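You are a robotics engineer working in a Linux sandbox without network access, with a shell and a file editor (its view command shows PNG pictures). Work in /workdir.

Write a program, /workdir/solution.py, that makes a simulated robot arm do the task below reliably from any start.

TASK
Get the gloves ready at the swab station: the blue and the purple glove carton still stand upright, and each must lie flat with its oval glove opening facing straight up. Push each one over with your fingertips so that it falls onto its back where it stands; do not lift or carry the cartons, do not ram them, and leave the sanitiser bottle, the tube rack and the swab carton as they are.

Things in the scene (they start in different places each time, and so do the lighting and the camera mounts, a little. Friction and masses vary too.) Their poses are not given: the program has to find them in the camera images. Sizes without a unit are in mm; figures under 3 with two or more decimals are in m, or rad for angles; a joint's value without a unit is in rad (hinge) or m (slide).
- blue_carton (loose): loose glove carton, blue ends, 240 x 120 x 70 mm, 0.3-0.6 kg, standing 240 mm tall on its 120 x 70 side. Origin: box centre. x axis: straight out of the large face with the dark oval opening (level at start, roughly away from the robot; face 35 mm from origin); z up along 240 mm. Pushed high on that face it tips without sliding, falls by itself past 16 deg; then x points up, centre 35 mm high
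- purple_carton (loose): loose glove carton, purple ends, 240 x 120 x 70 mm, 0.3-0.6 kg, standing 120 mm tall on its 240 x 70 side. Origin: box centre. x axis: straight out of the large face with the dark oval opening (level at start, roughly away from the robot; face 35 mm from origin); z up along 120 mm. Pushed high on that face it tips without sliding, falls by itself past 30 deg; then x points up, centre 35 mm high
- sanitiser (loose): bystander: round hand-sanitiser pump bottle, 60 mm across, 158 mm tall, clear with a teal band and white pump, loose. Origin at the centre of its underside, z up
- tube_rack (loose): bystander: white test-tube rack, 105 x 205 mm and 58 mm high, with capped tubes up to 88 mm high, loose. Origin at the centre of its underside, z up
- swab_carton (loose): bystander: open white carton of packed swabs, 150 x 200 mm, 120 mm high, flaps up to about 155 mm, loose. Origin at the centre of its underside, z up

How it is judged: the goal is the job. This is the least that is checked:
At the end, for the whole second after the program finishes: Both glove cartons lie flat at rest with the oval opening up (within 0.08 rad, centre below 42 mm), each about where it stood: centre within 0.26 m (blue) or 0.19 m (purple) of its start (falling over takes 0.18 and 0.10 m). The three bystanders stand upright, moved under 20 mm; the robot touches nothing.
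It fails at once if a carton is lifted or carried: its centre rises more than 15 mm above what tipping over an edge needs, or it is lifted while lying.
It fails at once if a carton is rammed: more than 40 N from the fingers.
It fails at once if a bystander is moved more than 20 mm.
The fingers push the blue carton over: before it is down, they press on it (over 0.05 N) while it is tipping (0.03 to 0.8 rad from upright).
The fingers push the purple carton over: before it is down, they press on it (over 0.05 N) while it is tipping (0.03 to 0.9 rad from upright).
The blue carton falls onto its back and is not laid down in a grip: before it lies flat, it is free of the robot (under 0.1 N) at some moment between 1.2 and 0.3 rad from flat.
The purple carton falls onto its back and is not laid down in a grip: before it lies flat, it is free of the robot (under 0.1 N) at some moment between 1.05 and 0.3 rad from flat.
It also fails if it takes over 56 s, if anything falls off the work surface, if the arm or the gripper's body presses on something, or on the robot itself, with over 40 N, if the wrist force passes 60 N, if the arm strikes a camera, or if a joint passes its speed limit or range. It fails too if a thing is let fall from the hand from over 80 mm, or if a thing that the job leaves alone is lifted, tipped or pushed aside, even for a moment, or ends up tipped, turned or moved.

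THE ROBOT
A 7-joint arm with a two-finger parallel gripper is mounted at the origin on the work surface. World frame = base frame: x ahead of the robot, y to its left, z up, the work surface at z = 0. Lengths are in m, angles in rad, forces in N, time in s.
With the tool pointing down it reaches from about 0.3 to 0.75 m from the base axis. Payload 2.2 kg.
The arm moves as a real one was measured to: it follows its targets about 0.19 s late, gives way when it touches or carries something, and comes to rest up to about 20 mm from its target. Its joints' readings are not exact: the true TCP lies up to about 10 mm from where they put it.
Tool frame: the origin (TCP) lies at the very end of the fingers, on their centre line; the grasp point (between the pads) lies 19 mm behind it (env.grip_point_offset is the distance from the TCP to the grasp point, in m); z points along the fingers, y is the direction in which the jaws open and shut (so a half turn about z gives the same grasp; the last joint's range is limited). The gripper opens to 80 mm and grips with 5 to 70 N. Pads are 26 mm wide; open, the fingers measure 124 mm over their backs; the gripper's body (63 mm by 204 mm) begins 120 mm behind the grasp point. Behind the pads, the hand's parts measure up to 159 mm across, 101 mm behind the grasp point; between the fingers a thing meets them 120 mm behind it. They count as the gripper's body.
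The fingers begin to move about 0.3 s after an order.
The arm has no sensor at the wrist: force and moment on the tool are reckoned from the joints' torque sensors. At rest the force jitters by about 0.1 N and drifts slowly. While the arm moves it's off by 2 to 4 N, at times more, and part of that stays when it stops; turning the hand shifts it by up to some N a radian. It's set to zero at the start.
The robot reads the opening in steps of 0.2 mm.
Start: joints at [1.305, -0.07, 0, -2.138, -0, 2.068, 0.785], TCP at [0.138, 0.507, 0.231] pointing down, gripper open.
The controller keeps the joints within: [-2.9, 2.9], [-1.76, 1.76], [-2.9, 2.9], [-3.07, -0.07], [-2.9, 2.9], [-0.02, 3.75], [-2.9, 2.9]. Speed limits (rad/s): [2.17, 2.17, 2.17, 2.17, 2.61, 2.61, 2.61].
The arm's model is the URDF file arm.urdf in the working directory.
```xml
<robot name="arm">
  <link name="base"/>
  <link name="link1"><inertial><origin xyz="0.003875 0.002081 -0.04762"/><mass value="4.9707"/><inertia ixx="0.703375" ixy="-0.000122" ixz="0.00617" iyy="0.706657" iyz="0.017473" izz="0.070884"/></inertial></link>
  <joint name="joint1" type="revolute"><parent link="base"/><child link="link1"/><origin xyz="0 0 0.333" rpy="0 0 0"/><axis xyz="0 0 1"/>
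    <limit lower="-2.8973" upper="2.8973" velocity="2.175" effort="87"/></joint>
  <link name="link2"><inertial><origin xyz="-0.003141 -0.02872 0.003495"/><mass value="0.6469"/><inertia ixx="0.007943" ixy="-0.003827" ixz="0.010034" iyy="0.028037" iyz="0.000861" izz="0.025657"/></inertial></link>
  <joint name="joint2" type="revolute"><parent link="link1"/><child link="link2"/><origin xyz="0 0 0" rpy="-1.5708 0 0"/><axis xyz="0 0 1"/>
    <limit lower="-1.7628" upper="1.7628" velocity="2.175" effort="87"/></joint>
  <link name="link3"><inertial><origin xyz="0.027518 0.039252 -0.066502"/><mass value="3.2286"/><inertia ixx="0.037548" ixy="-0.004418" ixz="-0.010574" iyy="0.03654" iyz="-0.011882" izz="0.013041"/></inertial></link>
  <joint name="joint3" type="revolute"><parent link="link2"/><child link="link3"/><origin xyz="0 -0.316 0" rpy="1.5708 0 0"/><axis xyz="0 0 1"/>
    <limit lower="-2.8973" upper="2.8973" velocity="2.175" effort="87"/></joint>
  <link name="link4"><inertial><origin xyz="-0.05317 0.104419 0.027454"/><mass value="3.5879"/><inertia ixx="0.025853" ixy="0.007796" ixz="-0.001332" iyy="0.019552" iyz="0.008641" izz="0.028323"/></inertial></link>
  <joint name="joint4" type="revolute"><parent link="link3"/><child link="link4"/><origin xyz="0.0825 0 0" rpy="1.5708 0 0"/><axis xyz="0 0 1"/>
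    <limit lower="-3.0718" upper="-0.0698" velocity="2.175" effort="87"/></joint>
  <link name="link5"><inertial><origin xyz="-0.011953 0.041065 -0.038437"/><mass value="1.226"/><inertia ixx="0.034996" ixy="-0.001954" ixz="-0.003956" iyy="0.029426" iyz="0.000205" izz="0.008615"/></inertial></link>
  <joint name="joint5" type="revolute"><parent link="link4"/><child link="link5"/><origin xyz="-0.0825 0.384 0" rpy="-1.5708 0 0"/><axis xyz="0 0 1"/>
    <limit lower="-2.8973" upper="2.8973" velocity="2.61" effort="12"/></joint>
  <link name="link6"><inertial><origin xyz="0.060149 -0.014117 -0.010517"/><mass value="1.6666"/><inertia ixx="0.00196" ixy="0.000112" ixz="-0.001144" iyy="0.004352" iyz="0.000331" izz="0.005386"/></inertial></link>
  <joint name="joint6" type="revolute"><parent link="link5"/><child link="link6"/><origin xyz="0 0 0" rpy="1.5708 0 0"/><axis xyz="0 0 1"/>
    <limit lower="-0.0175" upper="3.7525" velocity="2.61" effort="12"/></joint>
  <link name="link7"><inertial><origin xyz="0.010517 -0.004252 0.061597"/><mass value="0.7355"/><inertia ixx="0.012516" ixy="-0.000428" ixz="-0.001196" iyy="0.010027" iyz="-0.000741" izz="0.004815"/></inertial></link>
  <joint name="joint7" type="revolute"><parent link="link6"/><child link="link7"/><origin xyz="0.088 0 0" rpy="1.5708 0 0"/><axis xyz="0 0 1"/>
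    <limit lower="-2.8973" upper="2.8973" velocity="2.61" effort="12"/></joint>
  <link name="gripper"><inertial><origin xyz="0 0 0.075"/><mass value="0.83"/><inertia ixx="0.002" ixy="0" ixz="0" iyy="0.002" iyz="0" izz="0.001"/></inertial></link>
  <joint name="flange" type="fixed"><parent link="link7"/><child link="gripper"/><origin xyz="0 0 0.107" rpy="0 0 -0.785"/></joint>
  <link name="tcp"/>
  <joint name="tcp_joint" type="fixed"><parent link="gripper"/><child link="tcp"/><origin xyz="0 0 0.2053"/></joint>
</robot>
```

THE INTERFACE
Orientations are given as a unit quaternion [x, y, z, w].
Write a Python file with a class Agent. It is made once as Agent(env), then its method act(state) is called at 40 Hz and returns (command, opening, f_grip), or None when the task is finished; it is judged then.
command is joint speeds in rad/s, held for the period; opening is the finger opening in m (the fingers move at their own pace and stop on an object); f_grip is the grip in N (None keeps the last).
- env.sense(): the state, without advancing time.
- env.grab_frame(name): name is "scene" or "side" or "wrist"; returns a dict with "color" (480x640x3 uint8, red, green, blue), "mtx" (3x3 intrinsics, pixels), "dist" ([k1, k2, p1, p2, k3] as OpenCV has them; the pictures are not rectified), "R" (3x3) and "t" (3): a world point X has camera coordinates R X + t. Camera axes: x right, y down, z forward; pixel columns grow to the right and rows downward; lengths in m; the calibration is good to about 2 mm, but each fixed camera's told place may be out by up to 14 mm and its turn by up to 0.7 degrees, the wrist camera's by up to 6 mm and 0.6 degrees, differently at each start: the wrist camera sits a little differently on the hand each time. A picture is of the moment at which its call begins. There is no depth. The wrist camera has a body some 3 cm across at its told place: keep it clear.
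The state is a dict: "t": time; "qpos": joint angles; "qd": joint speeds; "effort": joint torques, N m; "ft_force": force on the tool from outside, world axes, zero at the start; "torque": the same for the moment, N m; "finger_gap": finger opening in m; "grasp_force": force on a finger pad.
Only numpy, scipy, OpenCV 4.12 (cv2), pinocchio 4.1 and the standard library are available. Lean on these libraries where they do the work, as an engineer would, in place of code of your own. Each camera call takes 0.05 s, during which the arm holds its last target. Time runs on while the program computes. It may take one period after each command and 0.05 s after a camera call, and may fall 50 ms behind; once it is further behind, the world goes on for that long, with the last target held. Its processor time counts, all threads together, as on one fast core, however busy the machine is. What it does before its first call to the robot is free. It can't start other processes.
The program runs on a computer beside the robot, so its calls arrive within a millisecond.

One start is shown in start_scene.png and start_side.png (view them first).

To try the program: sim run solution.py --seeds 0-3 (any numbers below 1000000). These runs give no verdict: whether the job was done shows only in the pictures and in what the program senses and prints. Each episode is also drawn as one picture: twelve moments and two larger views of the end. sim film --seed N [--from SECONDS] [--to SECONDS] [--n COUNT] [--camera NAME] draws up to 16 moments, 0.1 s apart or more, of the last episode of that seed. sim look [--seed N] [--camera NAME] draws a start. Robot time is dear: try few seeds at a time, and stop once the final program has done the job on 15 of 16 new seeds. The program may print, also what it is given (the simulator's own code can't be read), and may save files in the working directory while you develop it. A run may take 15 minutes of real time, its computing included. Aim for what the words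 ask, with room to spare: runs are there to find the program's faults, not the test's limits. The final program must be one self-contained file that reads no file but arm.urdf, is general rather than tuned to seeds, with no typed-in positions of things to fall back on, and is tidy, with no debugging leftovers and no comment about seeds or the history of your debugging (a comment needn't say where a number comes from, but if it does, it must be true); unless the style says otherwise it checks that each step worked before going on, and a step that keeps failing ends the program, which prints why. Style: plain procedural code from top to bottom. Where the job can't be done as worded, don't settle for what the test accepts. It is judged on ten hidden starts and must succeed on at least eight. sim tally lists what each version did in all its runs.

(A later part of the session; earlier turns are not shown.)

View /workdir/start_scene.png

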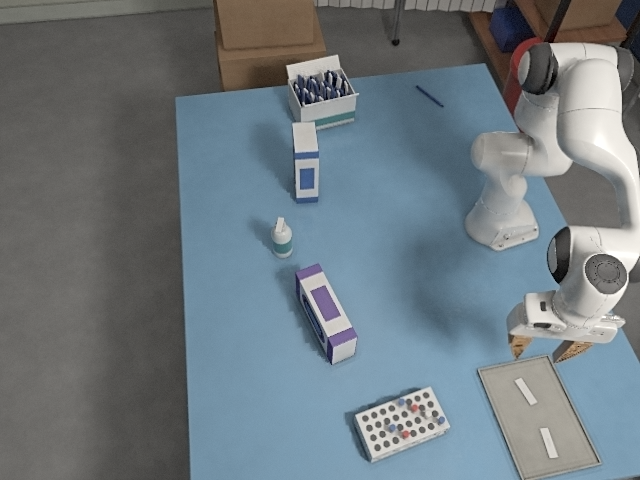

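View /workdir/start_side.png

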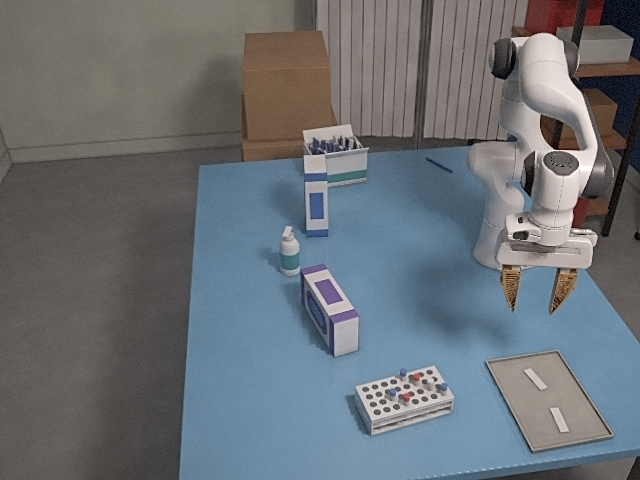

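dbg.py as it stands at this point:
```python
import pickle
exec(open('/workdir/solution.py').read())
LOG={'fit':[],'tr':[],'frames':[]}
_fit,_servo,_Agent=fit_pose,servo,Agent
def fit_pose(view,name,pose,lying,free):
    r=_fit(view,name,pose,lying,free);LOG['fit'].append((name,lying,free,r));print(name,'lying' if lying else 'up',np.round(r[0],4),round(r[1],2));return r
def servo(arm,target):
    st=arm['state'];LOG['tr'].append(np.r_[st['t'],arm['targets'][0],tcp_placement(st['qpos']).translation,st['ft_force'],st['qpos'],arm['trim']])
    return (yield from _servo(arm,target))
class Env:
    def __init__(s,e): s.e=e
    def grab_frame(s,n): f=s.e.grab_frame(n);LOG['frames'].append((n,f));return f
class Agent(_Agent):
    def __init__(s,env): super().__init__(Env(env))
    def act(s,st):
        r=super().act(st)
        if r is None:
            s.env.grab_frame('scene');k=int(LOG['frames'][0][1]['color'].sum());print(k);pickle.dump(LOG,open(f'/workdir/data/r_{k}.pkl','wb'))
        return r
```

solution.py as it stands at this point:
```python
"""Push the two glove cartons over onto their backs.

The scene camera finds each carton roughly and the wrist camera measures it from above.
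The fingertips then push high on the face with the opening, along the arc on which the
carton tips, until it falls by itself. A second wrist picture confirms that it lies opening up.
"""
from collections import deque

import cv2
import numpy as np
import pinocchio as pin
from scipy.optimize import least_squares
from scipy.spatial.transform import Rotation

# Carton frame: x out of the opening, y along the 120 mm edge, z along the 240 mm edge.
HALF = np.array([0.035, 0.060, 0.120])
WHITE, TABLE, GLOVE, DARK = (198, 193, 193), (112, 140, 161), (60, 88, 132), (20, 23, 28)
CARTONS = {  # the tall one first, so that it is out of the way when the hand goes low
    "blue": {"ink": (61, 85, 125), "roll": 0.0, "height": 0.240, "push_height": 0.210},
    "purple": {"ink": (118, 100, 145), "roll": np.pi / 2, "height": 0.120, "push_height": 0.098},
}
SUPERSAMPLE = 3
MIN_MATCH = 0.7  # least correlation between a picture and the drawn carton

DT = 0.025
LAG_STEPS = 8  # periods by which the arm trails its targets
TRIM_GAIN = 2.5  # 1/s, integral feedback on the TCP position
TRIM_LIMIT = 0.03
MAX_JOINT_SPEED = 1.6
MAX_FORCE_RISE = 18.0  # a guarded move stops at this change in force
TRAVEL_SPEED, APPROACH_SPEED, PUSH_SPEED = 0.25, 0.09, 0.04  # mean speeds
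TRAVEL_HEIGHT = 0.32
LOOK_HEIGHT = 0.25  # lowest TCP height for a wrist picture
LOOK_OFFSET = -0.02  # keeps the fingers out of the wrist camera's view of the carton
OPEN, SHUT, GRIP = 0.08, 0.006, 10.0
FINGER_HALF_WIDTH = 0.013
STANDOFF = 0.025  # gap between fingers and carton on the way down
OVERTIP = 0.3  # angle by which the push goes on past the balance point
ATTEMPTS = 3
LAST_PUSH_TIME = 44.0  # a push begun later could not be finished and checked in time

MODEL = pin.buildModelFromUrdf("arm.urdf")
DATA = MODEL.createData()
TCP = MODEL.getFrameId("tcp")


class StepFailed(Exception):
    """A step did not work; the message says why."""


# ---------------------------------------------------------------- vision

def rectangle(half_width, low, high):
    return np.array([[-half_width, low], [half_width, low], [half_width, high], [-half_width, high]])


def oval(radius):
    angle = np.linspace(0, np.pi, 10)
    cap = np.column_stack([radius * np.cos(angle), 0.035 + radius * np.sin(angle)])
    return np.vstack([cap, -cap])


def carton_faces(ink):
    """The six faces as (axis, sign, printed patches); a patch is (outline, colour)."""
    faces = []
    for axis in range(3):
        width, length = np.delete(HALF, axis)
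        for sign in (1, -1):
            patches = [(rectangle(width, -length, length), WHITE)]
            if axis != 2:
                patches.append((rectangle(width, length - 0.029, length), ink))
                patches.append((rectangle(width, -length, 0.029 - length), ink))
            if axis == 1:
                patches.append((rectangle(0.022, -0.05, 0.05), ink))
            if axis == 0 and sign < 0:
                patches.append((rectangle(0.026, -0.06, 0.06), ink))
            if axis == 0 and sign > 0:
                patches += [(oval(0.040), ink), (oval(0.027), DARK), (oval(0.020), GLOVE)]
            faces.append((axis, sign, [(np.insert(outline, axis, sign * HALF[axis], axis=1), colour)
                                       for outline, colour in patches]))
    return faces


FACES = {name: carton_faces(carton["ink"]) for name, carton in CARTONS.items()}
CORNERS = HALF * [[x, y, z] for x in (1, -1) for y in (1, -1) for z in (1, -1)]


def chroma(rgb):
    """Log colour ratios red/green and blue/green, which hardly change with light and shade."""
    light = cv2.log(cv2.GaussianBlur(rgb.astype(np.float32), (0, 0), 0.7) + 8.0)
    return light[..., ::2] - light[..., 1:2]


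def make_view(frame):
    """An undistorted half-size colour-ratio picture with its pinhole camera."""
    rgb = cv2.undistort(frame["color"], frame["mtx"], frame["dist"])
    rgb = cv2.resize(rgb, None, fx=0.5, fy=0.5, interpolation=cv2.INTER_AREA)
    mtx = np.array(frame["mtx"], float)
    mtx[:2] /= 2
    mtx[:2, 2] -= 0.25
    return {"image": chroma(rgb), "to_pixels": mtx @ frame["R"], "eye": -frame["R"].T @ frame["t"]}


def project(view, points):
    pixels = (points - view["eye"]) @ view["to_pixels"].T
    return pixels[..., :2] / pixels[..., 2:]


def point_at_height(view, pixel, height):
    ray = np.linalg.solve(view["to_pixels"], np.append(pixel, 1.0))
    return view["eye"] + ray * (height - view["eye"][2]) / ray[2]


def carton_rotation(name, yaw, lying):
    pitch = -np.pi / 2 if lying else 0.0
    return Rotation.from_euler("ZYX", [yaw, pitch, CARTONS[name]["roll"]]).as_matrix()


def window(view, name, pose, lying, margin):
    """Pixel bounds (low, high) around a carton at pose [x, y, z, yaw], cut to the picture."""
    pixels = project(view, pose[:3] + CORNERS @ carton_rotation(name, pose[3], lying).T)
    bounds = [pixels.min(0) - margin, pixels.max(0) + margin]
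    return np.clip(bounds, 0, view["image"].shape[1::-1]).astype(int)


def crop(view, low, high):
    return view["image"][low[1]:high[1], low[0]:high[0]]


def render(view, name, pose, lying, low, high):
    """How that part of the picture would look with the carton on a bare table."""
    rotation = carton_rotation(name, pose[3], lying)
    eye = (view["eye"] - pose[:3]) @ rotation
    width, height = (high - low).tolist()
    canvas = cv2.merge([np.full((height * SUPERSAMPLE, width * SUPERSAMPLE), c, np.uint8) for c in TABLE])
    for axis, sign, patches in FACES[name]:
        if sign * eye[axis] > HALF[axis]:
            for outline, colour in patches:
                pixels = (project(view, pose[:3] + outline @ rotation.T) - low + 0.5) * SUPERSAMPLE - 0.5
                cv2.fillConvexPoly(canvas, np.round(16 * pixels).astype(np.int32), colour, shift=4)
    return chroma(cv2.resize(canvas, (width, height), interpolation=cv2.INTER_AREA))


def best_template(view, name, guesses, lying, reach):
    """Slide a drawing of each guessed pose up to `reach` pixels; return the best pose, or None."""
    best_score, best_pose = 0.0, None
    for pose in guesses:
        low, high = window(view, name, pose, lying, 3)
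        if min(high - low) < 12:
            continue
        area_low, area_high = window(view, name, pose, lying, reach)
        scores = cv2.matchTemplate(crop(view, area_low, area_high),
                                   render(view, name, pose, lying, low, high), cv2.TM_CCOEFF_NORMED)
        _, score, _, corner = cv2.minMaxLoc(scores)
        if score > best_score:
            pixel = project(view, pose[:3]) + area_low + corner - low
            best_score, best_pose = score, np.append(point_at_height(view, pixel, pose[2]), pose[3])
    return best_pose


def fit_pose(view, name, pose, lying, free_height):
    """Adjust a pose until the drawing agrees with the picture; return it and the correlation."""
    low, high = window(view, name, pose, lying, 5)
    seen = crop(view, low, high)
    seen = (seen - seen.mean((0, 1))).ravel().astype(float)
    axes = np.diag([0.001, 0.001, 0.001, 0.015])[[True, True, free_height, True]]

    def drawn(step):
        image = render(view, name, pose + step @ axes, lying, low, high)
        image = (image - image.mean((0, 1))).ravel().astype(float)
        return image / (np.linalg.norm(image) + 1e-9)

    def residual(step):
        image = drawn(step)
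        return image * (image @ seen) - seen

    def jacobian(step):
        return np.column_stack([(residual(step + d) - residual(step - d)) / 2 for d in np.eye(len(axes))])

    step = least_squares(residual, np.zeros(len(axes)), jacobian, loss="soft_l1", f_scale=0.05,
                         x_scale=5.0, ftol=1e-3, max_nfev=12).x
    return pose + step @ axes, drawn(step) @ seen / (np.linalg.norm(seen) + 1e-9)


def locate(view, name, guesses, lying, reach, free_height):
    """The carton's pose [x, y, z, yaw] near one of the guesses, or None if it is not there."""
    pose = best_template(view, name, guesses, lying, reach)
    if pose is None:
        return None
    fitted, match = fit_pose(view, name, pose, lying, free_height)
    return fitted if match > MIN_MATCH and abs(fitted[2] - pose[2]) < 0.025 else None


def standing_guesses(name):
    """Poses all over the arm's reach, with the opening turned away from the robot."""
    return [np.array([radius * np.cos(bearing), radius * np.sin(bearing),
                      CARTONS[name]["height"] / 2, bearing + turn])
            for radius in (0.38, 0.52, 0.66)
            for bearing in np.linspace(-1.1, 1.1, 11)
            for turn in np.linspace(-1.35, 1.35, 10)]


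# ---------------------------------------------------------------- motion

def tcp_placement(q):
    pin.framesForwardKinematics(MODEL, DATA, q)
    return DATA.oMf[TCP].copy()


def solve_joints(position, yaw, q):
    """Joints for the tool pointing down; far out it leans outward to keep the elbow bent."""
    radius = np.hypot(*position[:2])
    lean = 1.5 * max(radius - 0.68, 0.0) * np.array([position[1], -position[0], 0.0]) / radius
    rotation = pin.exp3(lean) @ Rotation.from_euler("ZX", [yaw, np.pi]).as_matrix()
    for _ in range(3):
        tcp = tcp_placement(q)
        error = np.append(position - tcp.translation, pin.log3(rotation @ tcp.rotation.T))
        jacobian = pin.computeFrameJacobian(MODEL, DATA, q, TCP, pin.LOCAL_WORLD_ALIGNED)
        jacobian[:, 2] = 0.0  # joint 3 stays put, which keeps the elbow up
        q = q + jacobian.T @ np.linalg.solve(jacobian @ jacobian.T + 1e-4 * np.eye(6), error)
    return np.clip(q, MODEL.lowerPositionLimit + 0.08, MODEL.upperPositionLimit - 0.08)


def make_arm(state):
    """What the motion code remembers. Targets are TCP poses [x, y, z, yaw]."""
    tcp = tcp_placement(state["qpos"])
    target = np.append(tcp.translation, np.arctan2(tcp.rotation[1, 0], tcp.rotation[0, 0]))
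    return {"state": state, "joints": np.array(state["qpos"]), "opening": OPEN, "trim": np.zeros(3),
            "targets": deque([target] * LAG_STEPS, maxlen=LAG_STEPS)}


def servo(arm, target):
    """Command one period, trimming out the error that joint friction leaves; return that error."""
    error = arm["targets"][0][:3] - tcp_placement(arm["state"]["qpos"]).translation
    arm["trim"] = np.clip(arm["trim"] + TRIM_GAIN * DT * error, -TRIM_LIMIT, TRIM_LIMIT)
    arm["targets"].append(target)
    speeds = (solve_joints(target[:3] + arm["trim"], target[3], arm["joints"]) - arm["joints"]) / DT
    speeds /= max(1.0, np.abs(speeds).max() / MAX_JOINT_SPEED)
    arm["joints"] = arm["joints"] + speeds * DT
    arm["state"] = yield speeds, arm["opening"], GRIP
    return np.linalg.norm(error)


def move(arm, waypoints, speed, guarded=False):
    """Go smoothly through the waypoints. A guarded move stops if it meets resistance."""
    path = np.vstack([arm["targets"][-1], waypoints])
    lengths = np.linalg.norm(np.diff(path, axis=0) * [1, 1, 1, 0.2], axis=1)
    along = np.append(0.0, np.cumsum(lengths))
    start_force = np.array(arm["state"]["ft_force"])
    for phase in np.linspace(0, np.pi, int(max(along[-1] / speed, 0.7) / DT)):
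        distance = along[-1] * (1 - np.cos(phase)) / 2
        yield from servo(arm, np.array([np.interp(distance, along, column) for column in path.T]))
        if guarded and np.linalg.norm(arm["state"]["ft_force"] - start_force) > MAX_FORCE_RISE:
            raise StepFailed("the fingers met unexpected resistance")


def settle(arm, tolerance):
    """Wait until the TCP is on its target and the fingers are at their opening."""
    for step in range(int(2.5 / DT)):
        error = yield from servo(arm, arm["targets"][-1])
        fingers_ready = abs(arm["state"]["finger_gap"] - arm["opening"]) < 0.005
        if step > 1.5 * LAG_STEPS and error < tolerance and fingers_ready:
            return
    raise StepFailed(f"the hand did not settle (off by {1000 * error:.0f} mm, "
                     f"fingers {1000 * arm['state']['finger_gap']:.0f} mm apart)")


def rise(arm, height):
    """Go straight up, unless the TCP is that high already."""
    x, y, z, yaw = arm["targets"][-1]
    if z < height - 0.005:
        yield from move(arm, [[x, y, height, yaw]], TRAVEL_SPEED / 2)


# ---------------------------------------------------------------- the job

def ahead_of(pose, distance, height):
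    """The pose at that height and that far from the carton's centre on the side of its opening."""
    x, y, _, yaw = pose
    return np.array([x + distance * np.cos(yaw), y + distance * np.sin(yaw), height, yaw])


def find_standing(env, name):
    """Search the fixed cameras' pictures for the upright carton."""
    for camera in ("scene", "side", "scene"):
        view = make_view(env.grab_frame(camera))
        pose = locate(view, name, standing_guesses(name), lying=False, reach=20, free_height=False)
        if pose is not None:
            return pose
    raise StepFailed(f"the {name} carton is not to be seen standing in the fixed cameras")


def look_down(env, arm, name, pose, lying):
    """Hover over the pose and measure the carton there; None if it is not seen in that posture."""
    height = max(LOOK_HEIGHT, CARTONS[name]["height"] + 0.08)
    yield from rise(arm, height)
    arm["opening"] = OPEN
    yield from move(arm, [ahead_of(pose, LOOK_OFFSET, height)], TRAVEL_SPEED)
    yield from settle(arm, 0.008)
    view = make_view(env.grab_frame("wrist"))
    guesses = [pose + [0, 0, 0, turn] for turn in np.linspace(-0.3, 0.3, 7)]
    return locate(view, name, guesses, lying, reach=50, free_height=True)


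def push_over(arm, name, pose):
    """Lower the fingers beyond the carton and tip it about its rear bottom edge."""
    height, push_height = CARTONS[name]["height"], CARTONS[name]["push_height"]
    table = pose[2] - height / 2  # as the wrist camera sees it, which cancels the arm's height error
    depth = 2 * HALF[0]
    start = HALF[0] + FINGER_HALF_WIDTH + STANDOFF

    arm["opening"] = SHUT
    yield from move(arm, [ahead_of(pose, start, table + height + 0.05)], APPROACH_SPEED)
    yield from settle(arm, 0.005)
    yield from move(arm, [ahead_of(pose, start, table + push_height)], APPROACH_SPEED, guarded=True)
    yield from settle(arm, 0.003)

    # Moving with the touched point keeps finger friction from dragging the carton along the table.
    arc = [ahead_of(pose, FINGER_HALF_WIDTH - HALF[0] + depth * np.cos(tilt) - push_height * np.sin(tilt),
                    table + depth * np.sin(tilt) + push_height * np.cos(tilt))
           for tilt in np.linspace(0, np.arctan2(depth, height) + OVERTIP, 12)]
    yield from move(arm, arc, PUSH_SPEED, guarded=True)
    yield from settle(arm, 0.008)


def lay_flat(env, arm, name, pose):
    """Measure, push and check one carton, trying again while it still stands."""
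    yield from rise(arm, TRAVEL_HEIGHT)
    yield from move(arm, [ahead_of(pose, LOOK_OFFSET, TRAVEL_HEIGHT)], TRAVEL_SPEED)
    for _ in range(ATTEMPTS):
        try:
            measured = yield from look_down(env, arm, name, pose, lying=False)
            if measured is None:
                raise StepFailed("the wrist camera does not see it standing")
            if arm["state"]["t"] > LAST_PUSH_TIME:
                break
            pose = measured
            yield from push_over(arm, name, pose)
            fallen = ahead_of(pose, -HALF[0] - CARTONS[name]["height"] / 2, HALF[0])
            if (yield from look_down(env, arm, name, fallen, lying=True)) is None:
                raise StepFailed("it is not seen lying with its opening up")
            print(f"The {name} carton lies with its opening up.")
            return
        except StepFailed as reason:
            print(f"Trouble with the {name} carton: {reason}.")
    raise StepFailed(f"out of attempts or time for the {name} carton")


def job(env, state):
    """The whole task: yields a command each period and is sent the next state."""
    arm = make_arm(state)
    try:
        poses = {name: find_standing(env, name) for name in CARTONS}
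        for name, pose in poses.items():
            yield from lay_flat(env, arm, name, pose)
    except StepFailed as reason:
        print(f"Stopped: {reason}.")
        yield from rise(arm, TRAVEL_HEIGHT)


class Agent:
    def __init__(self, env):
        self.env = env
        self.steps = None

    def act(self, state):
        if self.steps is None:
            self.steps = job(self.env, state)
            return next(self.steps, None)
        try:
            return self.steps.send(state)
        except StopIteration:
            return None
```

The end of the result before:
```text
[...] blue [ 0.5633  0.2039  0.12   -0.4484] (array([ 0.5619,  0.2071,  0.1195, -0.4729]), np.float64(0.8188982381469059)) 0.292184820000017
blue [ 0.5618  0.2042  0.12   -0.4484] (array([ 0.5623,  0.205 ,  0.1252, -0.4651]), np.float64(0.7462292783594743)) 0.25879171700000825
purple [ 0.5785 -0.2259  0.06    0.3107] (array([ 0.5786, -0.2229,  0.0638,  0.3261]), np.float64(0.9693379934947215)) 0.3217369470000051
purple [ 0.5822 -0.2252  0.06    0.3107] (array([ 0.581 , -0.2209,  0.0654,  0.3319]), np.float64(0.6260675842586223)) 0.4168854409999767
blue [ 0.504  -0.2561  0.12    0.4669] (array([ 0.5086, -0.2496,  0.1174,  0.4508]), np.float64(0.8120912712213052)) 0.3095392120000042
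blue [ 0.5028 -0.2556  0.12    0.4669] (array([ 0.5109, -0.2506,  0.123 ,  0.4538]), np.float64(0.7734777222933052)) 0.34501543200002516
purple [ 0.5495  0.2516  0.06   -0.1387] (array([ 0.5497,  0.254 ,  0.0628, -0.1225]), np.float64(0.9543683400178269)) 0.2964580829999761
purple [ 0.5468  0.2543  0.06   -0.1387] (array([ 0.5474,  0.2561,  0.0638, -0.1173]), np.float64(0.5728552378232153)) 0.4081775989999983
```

```bash
cd /workdir; sed -i 's/^MIN_MATCH = 0.7 /MIN_MATCH = 0.65 /' solution.py; sim run dbg.py --seeds 0-1
```

```text
seed 0: ran (33.09 s, 3.92 s of it while the program computed)
  peaks (forces smoothed over 0.04 s; joint_speed as a share of its limit): {'wrist_N': 1.74, 'joint_speed': 0.52}
  printed:
    blue up [ 0.5449  0.2187  0.12   -0.4822] 0.95
    purple up [ 0.5659 -0.2021  0.06    0.3076] 0.91
    blue up [ 0.5624  0.2095  0.1199 -0.4736] 0.95
    blue lying [ 0.4314  0.282   0.0367 -0.4771] 0.94
    The blue carton lies with its opening up.
    purple up [ 0.5798 -0.2203  0.0639  0.3307] 0.98
    purple lying [ 0.4867 -0.2506  0.0375  0.332 ] 0.95
    The purple carton lies with its opening up.
    109257941
seed 1: ran (33.46 s, 3.58 s of it while the program computed)
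  peaks (forces smoothed over 0.04 s; joint_speed as a share of its limit): {'wrist_N': 1.71, 'joint_speed': 0.51}
  printed:
    blue up [ 0.5271 -0.2287  0.12    0.4695] 0.85
    purple up [ 0.5516  0.2654  0.06   -0.1262] 0.98
    blue up [ 0.5081 -0.2488  0.1157  0.4503] 0.84
    blue lying [ 0.3657 -0.315   0.0366  0.455 ] 0.95
    The blue carton lies with its opening up.
    purple up [ 0.5489  0.2565  0.0634 -0.118 ] 0.96
    purple lying [ 0.456   0.2699  0.037  -0.1157] 0.95
    The purple carton lies with its opening up.
    110510404
seed 0 drawn, picture: /workdir/pics/film_16_0.png
seed 1 drawn, picture: /workdir/pics/film_16_1.png
2 run
```

View /workdir/pics/film_16_0.png

```bash
cd /workdir; python3 - <<'E'
import pickle,numpy as np
np.set_printoptions(precision=1,suppress=True,linewidth=200)
T=np.array(pickle.load(open('data/r_109257941.pkl','rb'))['tr'])
for r in T[::10]: print(round(r[0],2),r[1:4]*1000,(r[5:8]-r[1:4])*1000,r[8:11],r[-3:]*1000)
E
```

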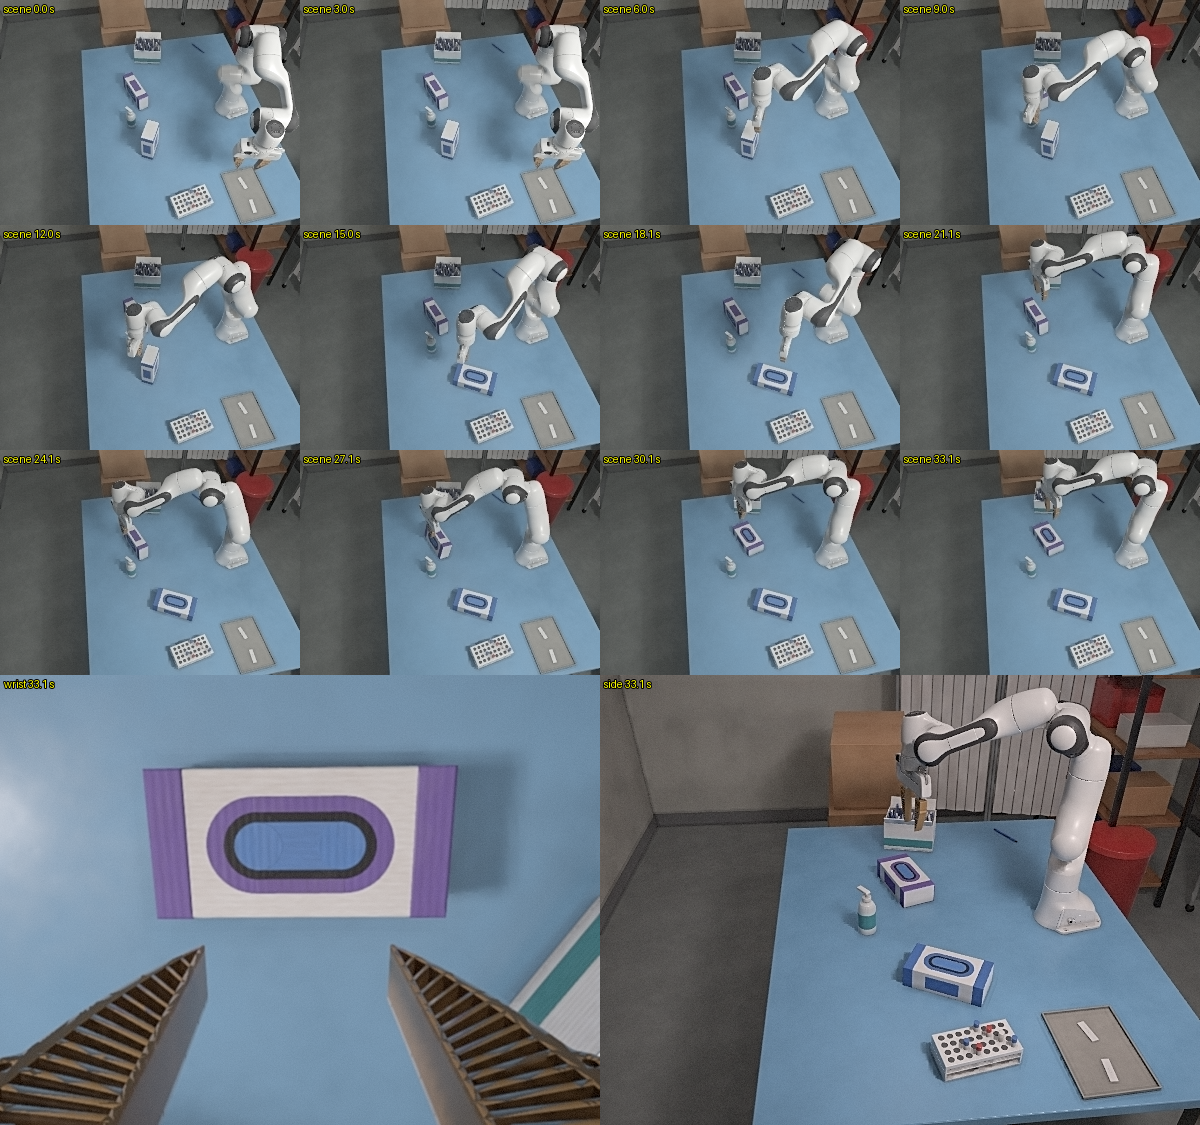

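```text
0.0 [137.7 505.8 228.3] [0. 0. 0.] [0. 0. 0.] [0. 0. 0.]
3.23 [137.7 505.8 229.5] [ 0.   0.1 -1. ] [ 0.5 -0.4 -1. ] [-0. -0.  0.]
3.48 [137.7 505.8 264. ] [  0.9   3.  -12.8] [-0.7  1.  -2.1] [-0.3 -1.1  4.5]
3.73 [137.7 505.8 310. ] [ 0.6  2.1 -1.9] [-0.3  1.2 -0.7] [-0.8 -2.9 10.5]
3.98 [138.7 505.1 320. ] [-0.4  0.7  9.5] [-1.7  1.4 -0.2] [-1.  -3.6  7.5]
4.23 [155.8 492.9 320. ] [-1.7  4.1  4.1] [-1.  -0.4 -0.2] [-0.1 -5.   2.6]
4.48 [192.4 466.8 320. ] [ 1.9  3.1 -1.8] [-0.1  1.5 -0.1] [ 0.  -7.6  2.2]
4.73 [244.6 429.6 320. ] [ 3.2 -0.4 -0.3] [ 2.9 -1.  -0.8] [-1.7 -8.6  3.1]
4.98 [306.5 385.4 320. ] [ 0.8 -3.4  1.1] [ 5.1 -3.5  0.5] [-3.2 -7.5  2.7]
5.23 [371.2 339.2 320. ] [-7.  -9.6  0.5] [ 6.  -5.1 -1.5] [-1.8 -3.8  2.1]
5.48 [431.7 296.1 320. ] [-10.3  -8.2   0.7] [ 6.4 -8.  -1.5] [4.1 2.5 1.8]
5.73 [481.1 260.8 320. ] [-3.2 -0.9 -0.8] [ 5.8 -9.7  0.7] [8.9 5.6 1.6]
5.98 [514.2 237.3 320. ] [ 5.6  3.2 -3.1] [ 6.  -9.3 -0.3] [8.2 4.7 2.8]
6.23 [527.1 228.1 320. ] [ 7.6  3.1 -2.3] [  6.4 -12.4  -1.2] [3.8 2.6 4.8]
6.48 [527.2 228.  320. ] [ 7.   2.5 -1.2] [  6.  -10.8  -0.3] [-0.9  0.9  5.7]
6.73 [527.2 228.  320. ] [ 5.7  2.  -0.1] [  6.3 -10.6  -1.2] [-4.9 -0.6  6.3]
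6.98 [527.2 228.  320. ] [4.  1.2 2.4] [  5.3 -10.7  -0.8] [-8.  -1.6  5.6]
7.58 [527.2 228.  320. ] [-0.7 -0.8  1.1] [  7.3 -11.6  -1.1] [-9.1 -1.8  4.4]
7.82 [531.9 225.5 318.6] [-5.1  0.7  2.3] [  6.4 -11.   -0.7] [-8.1 -1.5  3.7]
8.07 [553.1 214.6 312.2] [-16.7  -1.6   3.2] [  5.3 -10.3  -0.9] [-1.3 -1.6  1.7]
8.32 [583.5 198.8 303.1] [-12.5  -3.8   1.5] [  5.2 -13.3   0.7] [8.8 0.2 0.1]
8.57 [611.5 184.4 294.7] [ 0.5 -1.4 -2.6] [  5.6 -12.2  -1.3] [13.1  2.1  0.2]
8.82 [626.4 176.6 290.2] [10.   1.7 -4.7] [  5.8 -11.1  -1.2] [9.7 2.  2.7]
9.07 [627.3 176.2 289.9] [11.2  2.2 -2.5] [  4.7 -12.9  -0.7] [2.8 0.7 5.1]
9.32 [627.3 176.2 289.9] [10.   1.8  0. ] [  6.  -11.3  -0.3] [-3.9 -0.6  6.1]
9.57 [627.3 176.2 289.9] [5.3 0.5 2.2] [  5.4 -11.4  -0.4] [-9.1 -1.4  5.3]
9.82 [627.3 176.2 289.9] [-1.3 -1.3  1.6] [  6.8 -11.9   0.3] [-10.5  -1.2   4.1]
10.07 [627.3 176.2 276.9] [-6.5 -2.5  3.7] [  6.2 -10.8   0.1] [-8.  0.  3.]
10.32 [627.3 176.2 242.6] [-7.1 -2.3  5.8] [  5.6 -11.    0.7] [-3.6  1.6 -0.3]
10.58 [627.3 176.2 214.1] [-4.5 -1.4 -0.8] [  5.8 -11.6  -0.8] [ 0.2  2.8 -2.4]
10.82 [627.3 176.2 209.9] [-2.7 -0.9 -5.3] [  5.2 -11.6   0.7] [ 2.3  3.5 -0.1]
11.08 [627.3 176.2 209.9] [-0.9 -0.2 -3. ] [  4.9 -11.7  -1.6] [3.6 3.9 2.7]
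11.32 [627.3 176.2 209.9] [ 1.3  0.4 -0.4] [  4.3 -12.2  -2. ] [3.5 3.8 3.7]
11.58 [625.9 176.9 209.9] [ 2.7  0.5 -0.1] [  5.3 -11.5  -1.5] [2.4 3.6 3.8]
11.82 [621.6 179.1 209.9] [ 6.   1.1 -0.2] [  6.7 -11.8  -1. ] [-0.2  3.1  3.9]
12.08 [614.7 182.6 209.9] [ 5.4  1.  -0.8] [  6.8 -11.4  -0.7] [-4.2  2.3  4.2]
12.32 [605.5 187.4 209.9] [ 1.4 -0.1  0.6] [  5.7 -10.   -0.5] [-6.3  2.   4.4]
12.58 [594.7 192.9 213.5] [ 0.4 -0.   0.9] [  7.1 -10.9  -0.5] [-6.9  2.1  3.9]
12.82 [582.3 199.3 216.7] [-0.2  0.2  0.7] [  7.6 -12.1  -0.4] [-6.9  2.1  3.4]
13.08 [568.8 206.2 219.3] [-0.7  0.2  0.2] [  7.3 -11.    0.1] [-6.6  1.9  3.1]
13.32 [554.9 213.3 220.9] [-1.   0.  -0.3] [  4.9 -12.1  -0.2] [-6.1  1.8  3.1]
13.58 [541.  220.4 221.2] [-0.9 -0.  -0.3] [  6.8 -12.7  -0.7] [-5.5  1.8  3.3]
13.82 [528.  227.1 220.6] [-0.5 -0.1 -0. ] [  6.  -11.4  -1.1] [-5.1  1.9  3.4]
14.08 [516.3 233.1 219.2] [-0.4 -0.1  0. ] [  6.2 -11.6  -1.1] [-4.8  1.9  3.4]
14.32 [506.6 238.1 217.4] [-0.5 -0.1 -0. ] [  6.3 -11.9  -1. ] [-4.5  2.   3.4]
14.58 [499.1 241.9 215.7] [-0.6 -0.2 -0. ] [  6.  -11.9  -0.8] [-4.2  2.1  3.5]
14.82 [494.1 244.5 214.4] [-0.6 -0.3 -0.1] [  6.5 -11.8  -0.5] [-3.8  2.3  3.5]
15.08 [491.9 245.6 213.8] [-0.6 -0.4 -0. ] [  6.  -12.1  -0.3] [-3.5  2.5  3.5]
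15.32 [491.8 245.7 213.7] [-0.5 -0.3 -0. ] [  5.8 -12.1  -0.2] [-3.1  2.7  3.5]
15.58 [491.8 245.7 214.7] [-0.4 -0.2 -0.3] [  6.5 -12.8  -1.1] [-2.8  2.9  3.5]
15.82 [491.8 245.7 244.8] [ 2.2  1.1 -8.8] [  4.8 -12.   -2.3] [-3.4  2.6  6.3]
16.08 [491.8 245.7 293.4] [ 1.1  0.6 -2.1] [  6.8 -11.3  -0.6] [-4.6  2.  10.8]
16.32 [491.8 245.7 319.8] [-0.2 -0.   7.6] [  4.4 -11.6   0.8] [-4.8  1.9  8.9]
16.58 [473.4 255.1 320. ] [6.8 0.8 4.3] [  7.7 -13.   -0.5] [-5.7  1.7  4.3]
16.82 [425.  279.9 320. ] [ 6.5  5.6 -0.7] [  7.  -10.5  -0.1] [-11.   -0.    3.7]
17.08 [406.6 289.3 320. ] [-8.3  4.4  2.7] [  6.3 -10.    0.7] [-11.   -3.8   3.2]
17.32 [406.6 289.3 320. ] [-10.1  -1.8   1.9] [  6.1 -11.5  -1.2] [-4.7 -4.6  1.5]
17.58 [406.6 289.3 320. ] [-8.2 -4.9  1. ] [  5.  -12.2  -2.2] [ 1.  -2.5  0.6]
18.2 [406.6 289.3 320. ] [-3.1 -2.2 -2.8] [  6.1 -11.5  -0.5] [5.3 0.4 0.8]
18.45 [407.4 286.6 320. ] [-2.1 -0.9 -2. ] [  5.4 -11.2   0.2] [7.1 1.7 2.3]
18.7 [415.8 256.7 320. ] [ 4.6  6.4 -1.8] [  5.6 -10.9  -1.9] [7.1 0.1 3.5]
18.95 [432.4 197.7 320. ] [12.9  6.4 -0.3] [ 6.7 -9.9 -1.2] [ 1.3 -4.5  4.2]
19.2 [455.1 117.4 320. ] [ 7.7 -0.9  1.4] [ 7.2 -8.2  0.3] [-5.9 -6.5  4. ]
19.45 [480.6  26.8 320. ] [-6.2 -4.1  1.7] [ 6.9 -7.2  0.2] [-7.3 -4.7  2.9]
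19.7 [505.6 -62.  320. ] [-17.6  -0.5   2. ] [ 5.7 -7.2 -0.8] [ 1.  -2.8  1.9]
19.95 [ 526.7 -136.9  320. ] [-8.5  2.6  1.1] [ 5.4 -6.6 -0.3] [10.2 -3.7  0.7]
20.2 [ 541.1 -187.8  320. ] [ 5.8 -0.8 -3.3] [ 6.3 -5.2 -0.7] [11.4 -4.6  1.2]
20.45 [ 546.7 -207.9  320. ] [10.5 -4.2 -4.4] [ 6.9 -5.2 -1.2] [ 5.8 -2.9  3.9]
20.7 [ 546.8 -208.1  304.9] [ 7.1 -3.3  5.2] [ 6.3 -4.5  1.3] [-0.5 -0.2  4.9]
20.95 [ 546.8 -208.1  265.1] [ 0.5 -0.8  7.7] [ 6.5 -4.8  0.2] [-3.   1.1 -0.2]
21.2 [ 546.8 -208.1  250. ] [-4.6  1.1 -3.6] [ 5.2 -4.6  0.1] [-1.7  0.9 -1.9]
21.71 [ 546.8 -208.1  250. ] [-3.9  0.9 -4.1] [ 5.8 -4.   0. ] [1.  0.2 0.7]
21.96 [ 550.8 -207.7  247. ] [-5.5  1.1  0.1] [ 4.7 -4.1 -0.7] [ 3.6 -0.4  2.6]
22.21 [ 569.  -205.6  233.4] [-7.1  0.8  5.6] [ 4.8 -3.9 -0. ] [ 7.8 -1.   0.6]
22.46 [ 596.4 -202.5  213. ] [-4.5  0.3  2.2] [ 5.5 -4.6  0.3] [11.6 -1.3 -2.3]
22.71 [ 624.2 -199.3  192.3] [-1.   0.  -2.1] [ 6.6 -4.9 -0.8] [13.4 -1.4 -2.3]
22.96 [ 643.6 -197.1  177.8] [ 3.2 -0.7 -3.4] [ 6.1 -5.5 -0.3] [12.9 -1.3 -0.5]
23.21 [ 648.8 -196.5  173.9] [ 5.1 -1.3 -2.4] [ 4.5 -3.8 -0.1] [10.4 -0.7  1.4]
23.46 [ 648.8 -196.5  173.9] [ 6.4 -1.6 -0.8] [ 5.3 -4.1 -0.5] [6.7 0.2 2.3]
23.71 [ 648.8 -196.5  173.9] [ 6.4 -1.7 -0.9] [ 5.2 -4.8 -0.6] [2.7 1.3 2.8]
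23.96 [ 648.8 -196.5  173.9] [ 6.4 -1.7 -0.8] [ 5.5 -4.5 -0.9] [-1.3  2.3  3.3]
24.21 [ 648.8 -196.5  173.9] [ 5.2 -1.4 -1.1] [ 6.4 -4.9 -0.6] [-5.2  3.3  3.9]
24.46 [ 648.8 -196.5  173.9] [ 1.4 -0.1 -0.5] [ 5.3 -5.3 -0.4] [-7.4  3.9  4.5]
24.71 [ 648.8 -196.5  159.1] [-4.5  1.6  5.1] [ 5.5 -4.8  0.4] [-6.6  3.5  3.8]
24.96 [ 648.8 -196.5  123.3] [-7.6  2.4  8.2] [ 5.7 -4.8 -0.1] [-2.6  2.2 -1.1]
25.21 [ 648.8 -196.5  102.1] [-5.8  1.8 -2.9] [ 5.  -4.4 -1. ] [ 1.7  0.8 -3.5]
25.46 [ 648.8 -196.5  101.9] [-3.5  1.1 -5.1] [ 5.3 -4.6 -1. ] [ 5.  -0.3  0.2]
25.71 [ 648.8 -196.5  101.9] [ 1.7 -0.4  0. ] [ 5.2 -4.5  0.6] [ 5.5 -0.5  1.8]
25.96 [ 647.9 -196.9  101.9] [ 3.2 -0.3  0.6] [ 5.2 -4.7  0.5] [ 4.1 -0.2  1.5]
26.21 [ 643.4 -198.4  101.9] [7.1 0.9 0.2] [ 5.2 -5.1 -0.2] [ 1.1 -0.4  1.2]
26.46 [ 635.4 -201.2  101.9] [ 6.4  0.2 -3.9] [ 6.6 -5.2 -1.1] [-3.6 -0.8  2.2]
26.71 [ 624.5 -204.9  102.4] [ 4.5 -0.5 -2.1] [ 7.6 -4.3 -1.5] [-6.7 -0.5  4.6]
26.96 [ 613.3 -208.7  109.7] [ 2.8  0.  -0.3] [ 6.8 -4.2 -1.6] [-9.2 -0.5  5.5]
27.21 [ 600.1 -213.3  116.1] [-0.3 -0.2  1.2] [ 6.4 -4.2 -0.9] [-10.   -0.4   5.1]
27.46 [ 585.8 -218.2  120.9] [-2.1 -0.1  1. ] [ 5.6 -4.6  0. ] [-9.2 -0.3  4.4]
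27.71 [ 571.5 -223.1  123.5] [-2.4  0.2  0.2] [ 6.6 -4.8 -0.2] [-7.8 -0.3  4. ]
27.96 [ 558.5 -227.5  124.3] [-1.5  0.4 -0.2] [ 5.6 -5.4 -0.2] [-6.5 -0.5  4. ]
28.21 [ 547.9 -231.2  123.7] [-0.9  0.3 -0. ] [ 5.8 -4.4 -0.9] [-5.8 -0.7  4. ]
28.46 [ 540.3 -233.8  122.6] [-0.7  0.3  0.1] [ 6.7 -4.3 -1.4] [-5.3 -0.9  4. ]
28.71 [ 536.2 -235.2  121.9] [-0.8  0.4  0.1] [ 7.3 -3.5 -0.5] [-4.9 -1.2  4. ]
28.96 [ 535.5 -235.5  121.7] [-0.9  0.5  0.1] [ 6.4 -3.6 -0.4] [-4.3 -1.4  3.9]
29.21 [ 535.5 -235.5  121.7] [-0.8  0.4  0.2] [ 6.2 -3.9 -0.6] [-3.8 -1.7  3.9]
29.46 [ 535.5 -235.5  137.1] [ 2.1 -0.8 -5.6] [ 6.1 -4.9 -2.6] [-3.8 -1.8  4.8]
29.71 [ 535.5 -235.5  180.8] [ 2.5 -0.9 -6.3] [ 6.  -4.6 -1.4] [-5.4 -1.1  9.4]
29.96 [ 535.5 -235.5  227.5] [0.5 0.  3.9] [ 5.3 -4.2  0.6] [-6.5 -0.8 10.4]
30.21 [ 535.5 -235.5  249.8] [-0.8  0.6  7.3] [ 5.8 -4.4  0.1] [-6.3 -1.   6.5]
30.46 [ 521.6 -240.2  250. ] [ 4.4 -0.3  2.3] [ 7.6 -4.8  0.1] [-6.6 -1.2  2.8]
30.71 [ 484.9 -252.8  250. ] [ 4.7 -3.4 -2.6] [ 5.6 -5.1  0.9] [-10.3  -0.2   3.4]
30.96 [ 471.  -257.6  250. ] [-6.2 -1.9  2.3] [ 5.1 -5.  -0.7] [-10.3   1.9   3.8]
31.21 [ 471.  -257.6  250. ] [-9.2  0.4  2.8] [ 6.6 -5.2 -0.8] [-5.1  2.3  1.9]
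31.46 [ 471.  -257.6  250. ] [-7.2  2.   2.6] [ 5.4 -4.8 -0.1] [0.2 1.5 0.3]
```

```bash
cd /workdir; sim film --seed 1 --from 25.8 --to 28.8 --n 16 --camera side; sim film --seed 0 --from 11.8 --to 14.8 --n 16 --camera side
```

```text
picture: /workdir/pics/part_0_1.png
picture: /workdir/pics/part_1_0.png
```

View /workdir/pics/part_0_1.png

View /workdir/pics/part_1_0.png

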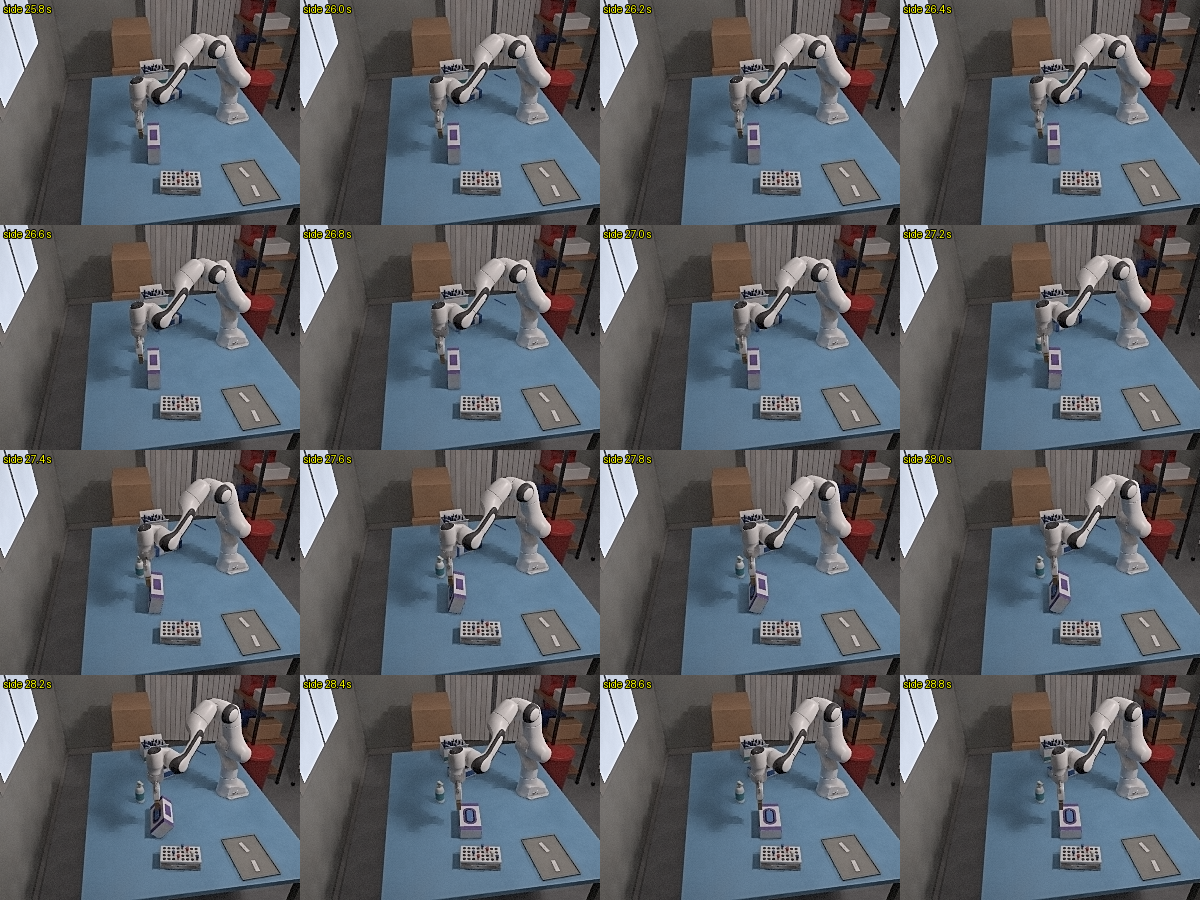

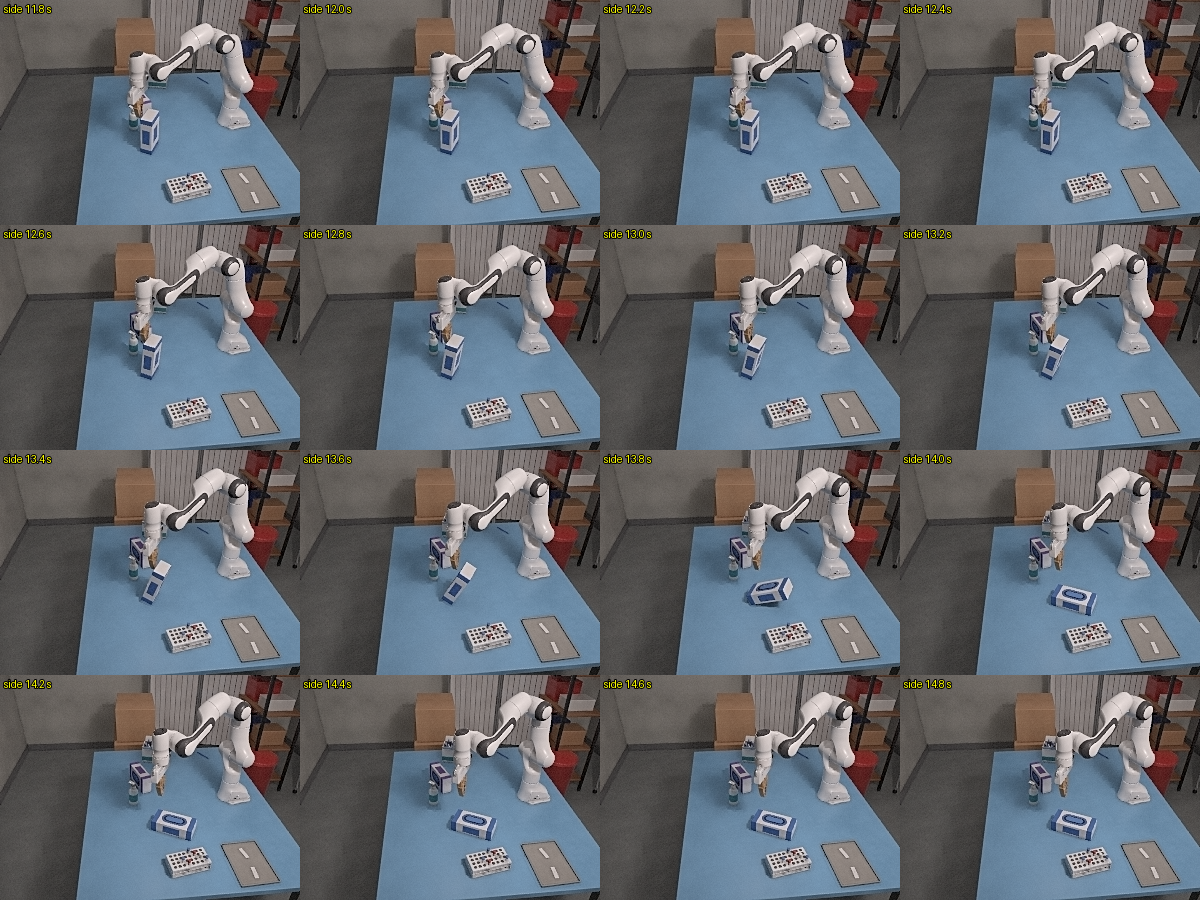

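```bash
cd /workdir; python3 - <<'E'
import re
s=open('solution.py').read()
s=s.replace('''def carton_rotation(name, yaw, lying):
    pitch = -np.pi / 2 if lying else 0.0
''','''def carton_rotation(name, yaw, pitch):
''')
a,b=s.split("# ---------------------------------------------------------------- motion")
a=re.sub(r"\blying(?=[,)])","pitch",a)
a=a.replace("SUPERSAMPLE = 3","STANDING, ON_BACK, ON_FACE = 0.0, -np.pi / 2, np.pi / 2  # the carton's pitch\nSUPERSAMPLE = 3")
i=a.index("def locate");j=a.index("def standing_guesses")
a=a[:i]+'''def locate(view, name, guesses, pitch, reach, free_height):
    """The carton's pose [x, y, z, yaw] near one of the guesses and its correlation, or (None, 0)."""
    pose = best_template(view, name, guesses, pitch, reach)
    if pose is None:
        return None, 0.0
    fitted, match = fit_pose(view, name, pose, pitch, free_height)
    if match < MIN_MATCH or abs(fitted[2] - pose[2]) > MAX_HEIGHT_ERROR:
        return None, 0.0
    return fitted, match


def locate_near(view, name, pose, pitch):
    """Locate a carton in a wrist picture, given roughly where it is."""
    guesses = [pose + [0, 0, 0, turn] for turn in np.linspace(-0.3, 0.3, 7)]
    return locate(view, name, guesses, pitch, reach=50, free_height=True)


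'''+a[j:]
a=a.replace("drawn carton\n","drawn carton\nMAX_HEIGHT_ERROR = 0.025  # a fit further off the table than this is a false one\n",1)
a=a.replace("LOOK_OFFSET = -0.02  # keeps the fingers out of the wrist camera's view of the carton","LOOK_OFFSETS = (-0.02, 0.01, -0.04)  # one for each attempt, so that glare falls elsewhere")
a=a.replace("ATTEMPTS = 3\n","").replace("STANDOFF = 0.025","STANDOFF = 0.03")
b=b.replace("int(2.5 / DT)","int(3.0 / DT)")
b=b.replace("""APPROACH_SPEED)
    yield from settle(arm, 0.005)""","""APPROACH_SPEED)
    yield from settle(arm, 0.007)""").replace("settle(arm, 0.003)","settle(arm, 0.005)")
b=b.replace("pose = locate(view, name, standing_guesses(name), lying=False,","pose, _ = locate(view, name, standing_guesses(name), STANDING,")
i=b.index("def look_down");j=b.index("def push_over")
b=b[:i]+'''def look_down(env, arm, name, pose, offset):
    """Hover over the pose with the fingers open and take a wrist picture."""
    height = max(LOOK_HEIGHT, CARTONS[name]["height"] + 0.08)
    yield from rise(arm, height)
    arm["opening"] = OPEN
    yield from move(arm, [ahead_of(pose, offset, height)], TRAVEL_SPEED)
    yield from settle(arm, 0.008)
    return make_view(env.grab_frame("wrist"))


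'''+b[j:]
i=b.index("def lay_flat");j=b.index("def job")
b=b[:i]+'''def check_fallen(env, arm, name, pose, offset):
    """Confirm that the carton which stood at the pose now lies behind it, opening up."""
    fallen = ahead_of(pose, -HALF[0] - CARTONS[name]["height"] / 2, HALF[0])
    view = yield from look_down(env, arm, name, fallen, offset)
    _, opening_up = locate_near(view, name, fallen, ON_BACK)
    _, opening_down = locate_near(view, name, fallen, ON_FACE)
    if opening_up <= opening_down:
        raise StepFailed("it is not seen lying with its opening up")


def lay_flat(env, arm, name, pose):
    """Measure, push and check one carton. It is pushed only when it is seen standing."""
    yield from rise(arm, TRAVEL_HEIGHT)
    yield from move(arm, [ahead_of(pose, LOOK_OFFSETS[0], TRAVEL_HEIGHT)], TRAVEL_SPEED)
    pushed = False
    for offset in LOOK_OFFSETS:
        if arm["state"]["t"] > LAST_ATTEMPT_TIME:
            raise StepFailed(f"no time is left for the {name} carton")
        try:
            view = yield from look_down(env, arm, name, pose, offset)
            measured, _ = locate_near(view, name, pose, STANDING)
            if measured is not None:
                pose, pushed = measured, True
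                yield from push_over(arm, name, pose)
            elif not pushed:
                raise StepFailed("the wrist camera does not see it standing")
            yield from check_fallen(env, arm, name, pose, offset)
            print(f"The {name} carton lies with its opening up.")
            return
        except StepFailed as reason:
            print(f"Trouble with the {name} carton: {reason}.")
    raise StepFailed(f"every attempt at the {name} carton failed")


'''+b[j:]
a=a.replace("LAST_PUSH_TIME = 44.0  # a push begun","LAST_ATTEMPT_TIME = 41.0  # an attempt begun")
open('solution.py','w').write(a+"# ---------------------------------------------------------------- motion"+b)
s=open('dbg.py').read().replace("'lying' if lying else 'up'","round(lying,1)");open('dbg.py','w').write(s)
E
cat > t4.py <<'E'
import pickle,glob
from solution import *
np.set_printoptions(precision=3,suppress=True,linewidth=200)
for f in glob.glob('data/r_*'):
    L=pickle.load(open(f,'rb'));W=[x for n,x in L['frames'] if n=='wrist'];F=[x for x in L['fit'] if x[2]]
    for w,(n,ly,_,(p,s)) in zip(W,F):
        v=make_view(w);o=[]
        for pitch in (STANDING,ON_BACK,ON_FACE):
            g=p.copy();g[2]=.035 if pitch else CARTONS[n]['height']/2
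            o.append(locate_near(v,n,g,pitch)[1])
        print(n,ly,np.array(o))
for r in (.28,.5,.7,.75,.79,.82):
  for z in (.1,.21,.29,.32):
    q=np.array([.4,.4,0,-1.7,0,2.1,.8]);p=np.array([r*np.cos(.4),r*np.sin(.4),z])
    for _ in range(30): q=solve_joints(p,-.6,q)
    print(r,z,q,np.linalg.norm(tcp_placement(q).translation-p).round(4))
E
python3 t4.py
```

```text
blue False [0.887 0.    0.   ]
blue True [0.    0.952 0.741]
purple False [0.963 0.    0.663]
purple True [0.    0.949 0.   ]
blue False [0.935 0.    0.   ]
blue True [0.    0.938 0.658]
purple False [0.982 0.    0.   ]
purple True [0.    0.947 0.   ]
0.28 0.1 [ 0.4   -0.68   0.    -2.992 -0.     2.372  1.785] 0.0403
0.28 0.21 [ 0.4   -0.891  0.    -2.862 -0.     1.971  1.785] 0.0
0.28 0.29 [ 0.4   -0.917  0.    -2.67  -0.     1.753  1.785] 0.0
0.28 0.32 [ 0.4   -0.909  0.    -2.59  -0.     1.68   1.785] 0.0
0.5 0.1 [ 0.4    0.042  0.    -2.375 -0.     2.417  1.785] 0.0
0.5 0.21 [ 0.4   -0.123  0.    -2.255 -0.     2.132  1.785] 0.0
0.5 0.29 [ 0.4   -0.184  0.    -2.111 -0.     1.927  1.785] 0.0
0.5 0.32 [ 0.4   -0.194  0.    -2.044 -0.     1.85   1.785] 0.0
0.7 0.1 [ 0.4    0.563  0.    -1.603 -0.     2.195  1.785] 0.0
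0.7 0.21 [ 0.4    0.461  0.    -1.474 -0.     1.965  1.785] 0.0
0.7 0.29 [ 0.4    0.444  0.    -1.296 -0.     1.77   1.785] 0.0
0.7 0.32 [ 0.4    0.455  0.    -1.203 -0.     1.688  1.785] 0.0
0.75 0.1 [ 0.4    0.662  0.    -1.459 -0.     2.226  1.785] 0.0
0.75 0.21 [ 0.4    0.568  0.    -1.327 -0.     1.999  1.785] 0.0
0.75 0.29 [ 0.4    0.564  0.    -1.129 -0.     1.797  1.785] 0.0
0.75 0.32 [ 0.4    0.585  0.    -1.016 -0.     1.707  1.785] 0.0
0.79 0.1 [ 0.4    0.752  0.    -1.325 -0.     2.242  1.785] 0.0
0.79 0.21 [ 0.4    0.666  0.    -1.185 -0.     2.016  1.785] 0.0
0.79 0.29 [ 0.4    0.683  0.    -0.953 -0.     1.801  1.785] 0.0
0.79 0.32 [ 0.4    0.729  0.    -0.796 -0.     1.69   1.785] 0.0
0.82 0.1 [ 0.4    0.829  0.    -1.208 -0.     2.246  1.785] 0.0
0.82 0.21 [ 0.4    0.753  0.    -1.056 -0.     2.018  1.785] 0.0
0.82 0.29 [ 0.4    0.808  0.    -0.755 -0.     1.773  1.785] 0.0
0.82 0.32 [ 0.4    0.969  0.    -0.39  -0.     1.569  1.785] 0.0038
```

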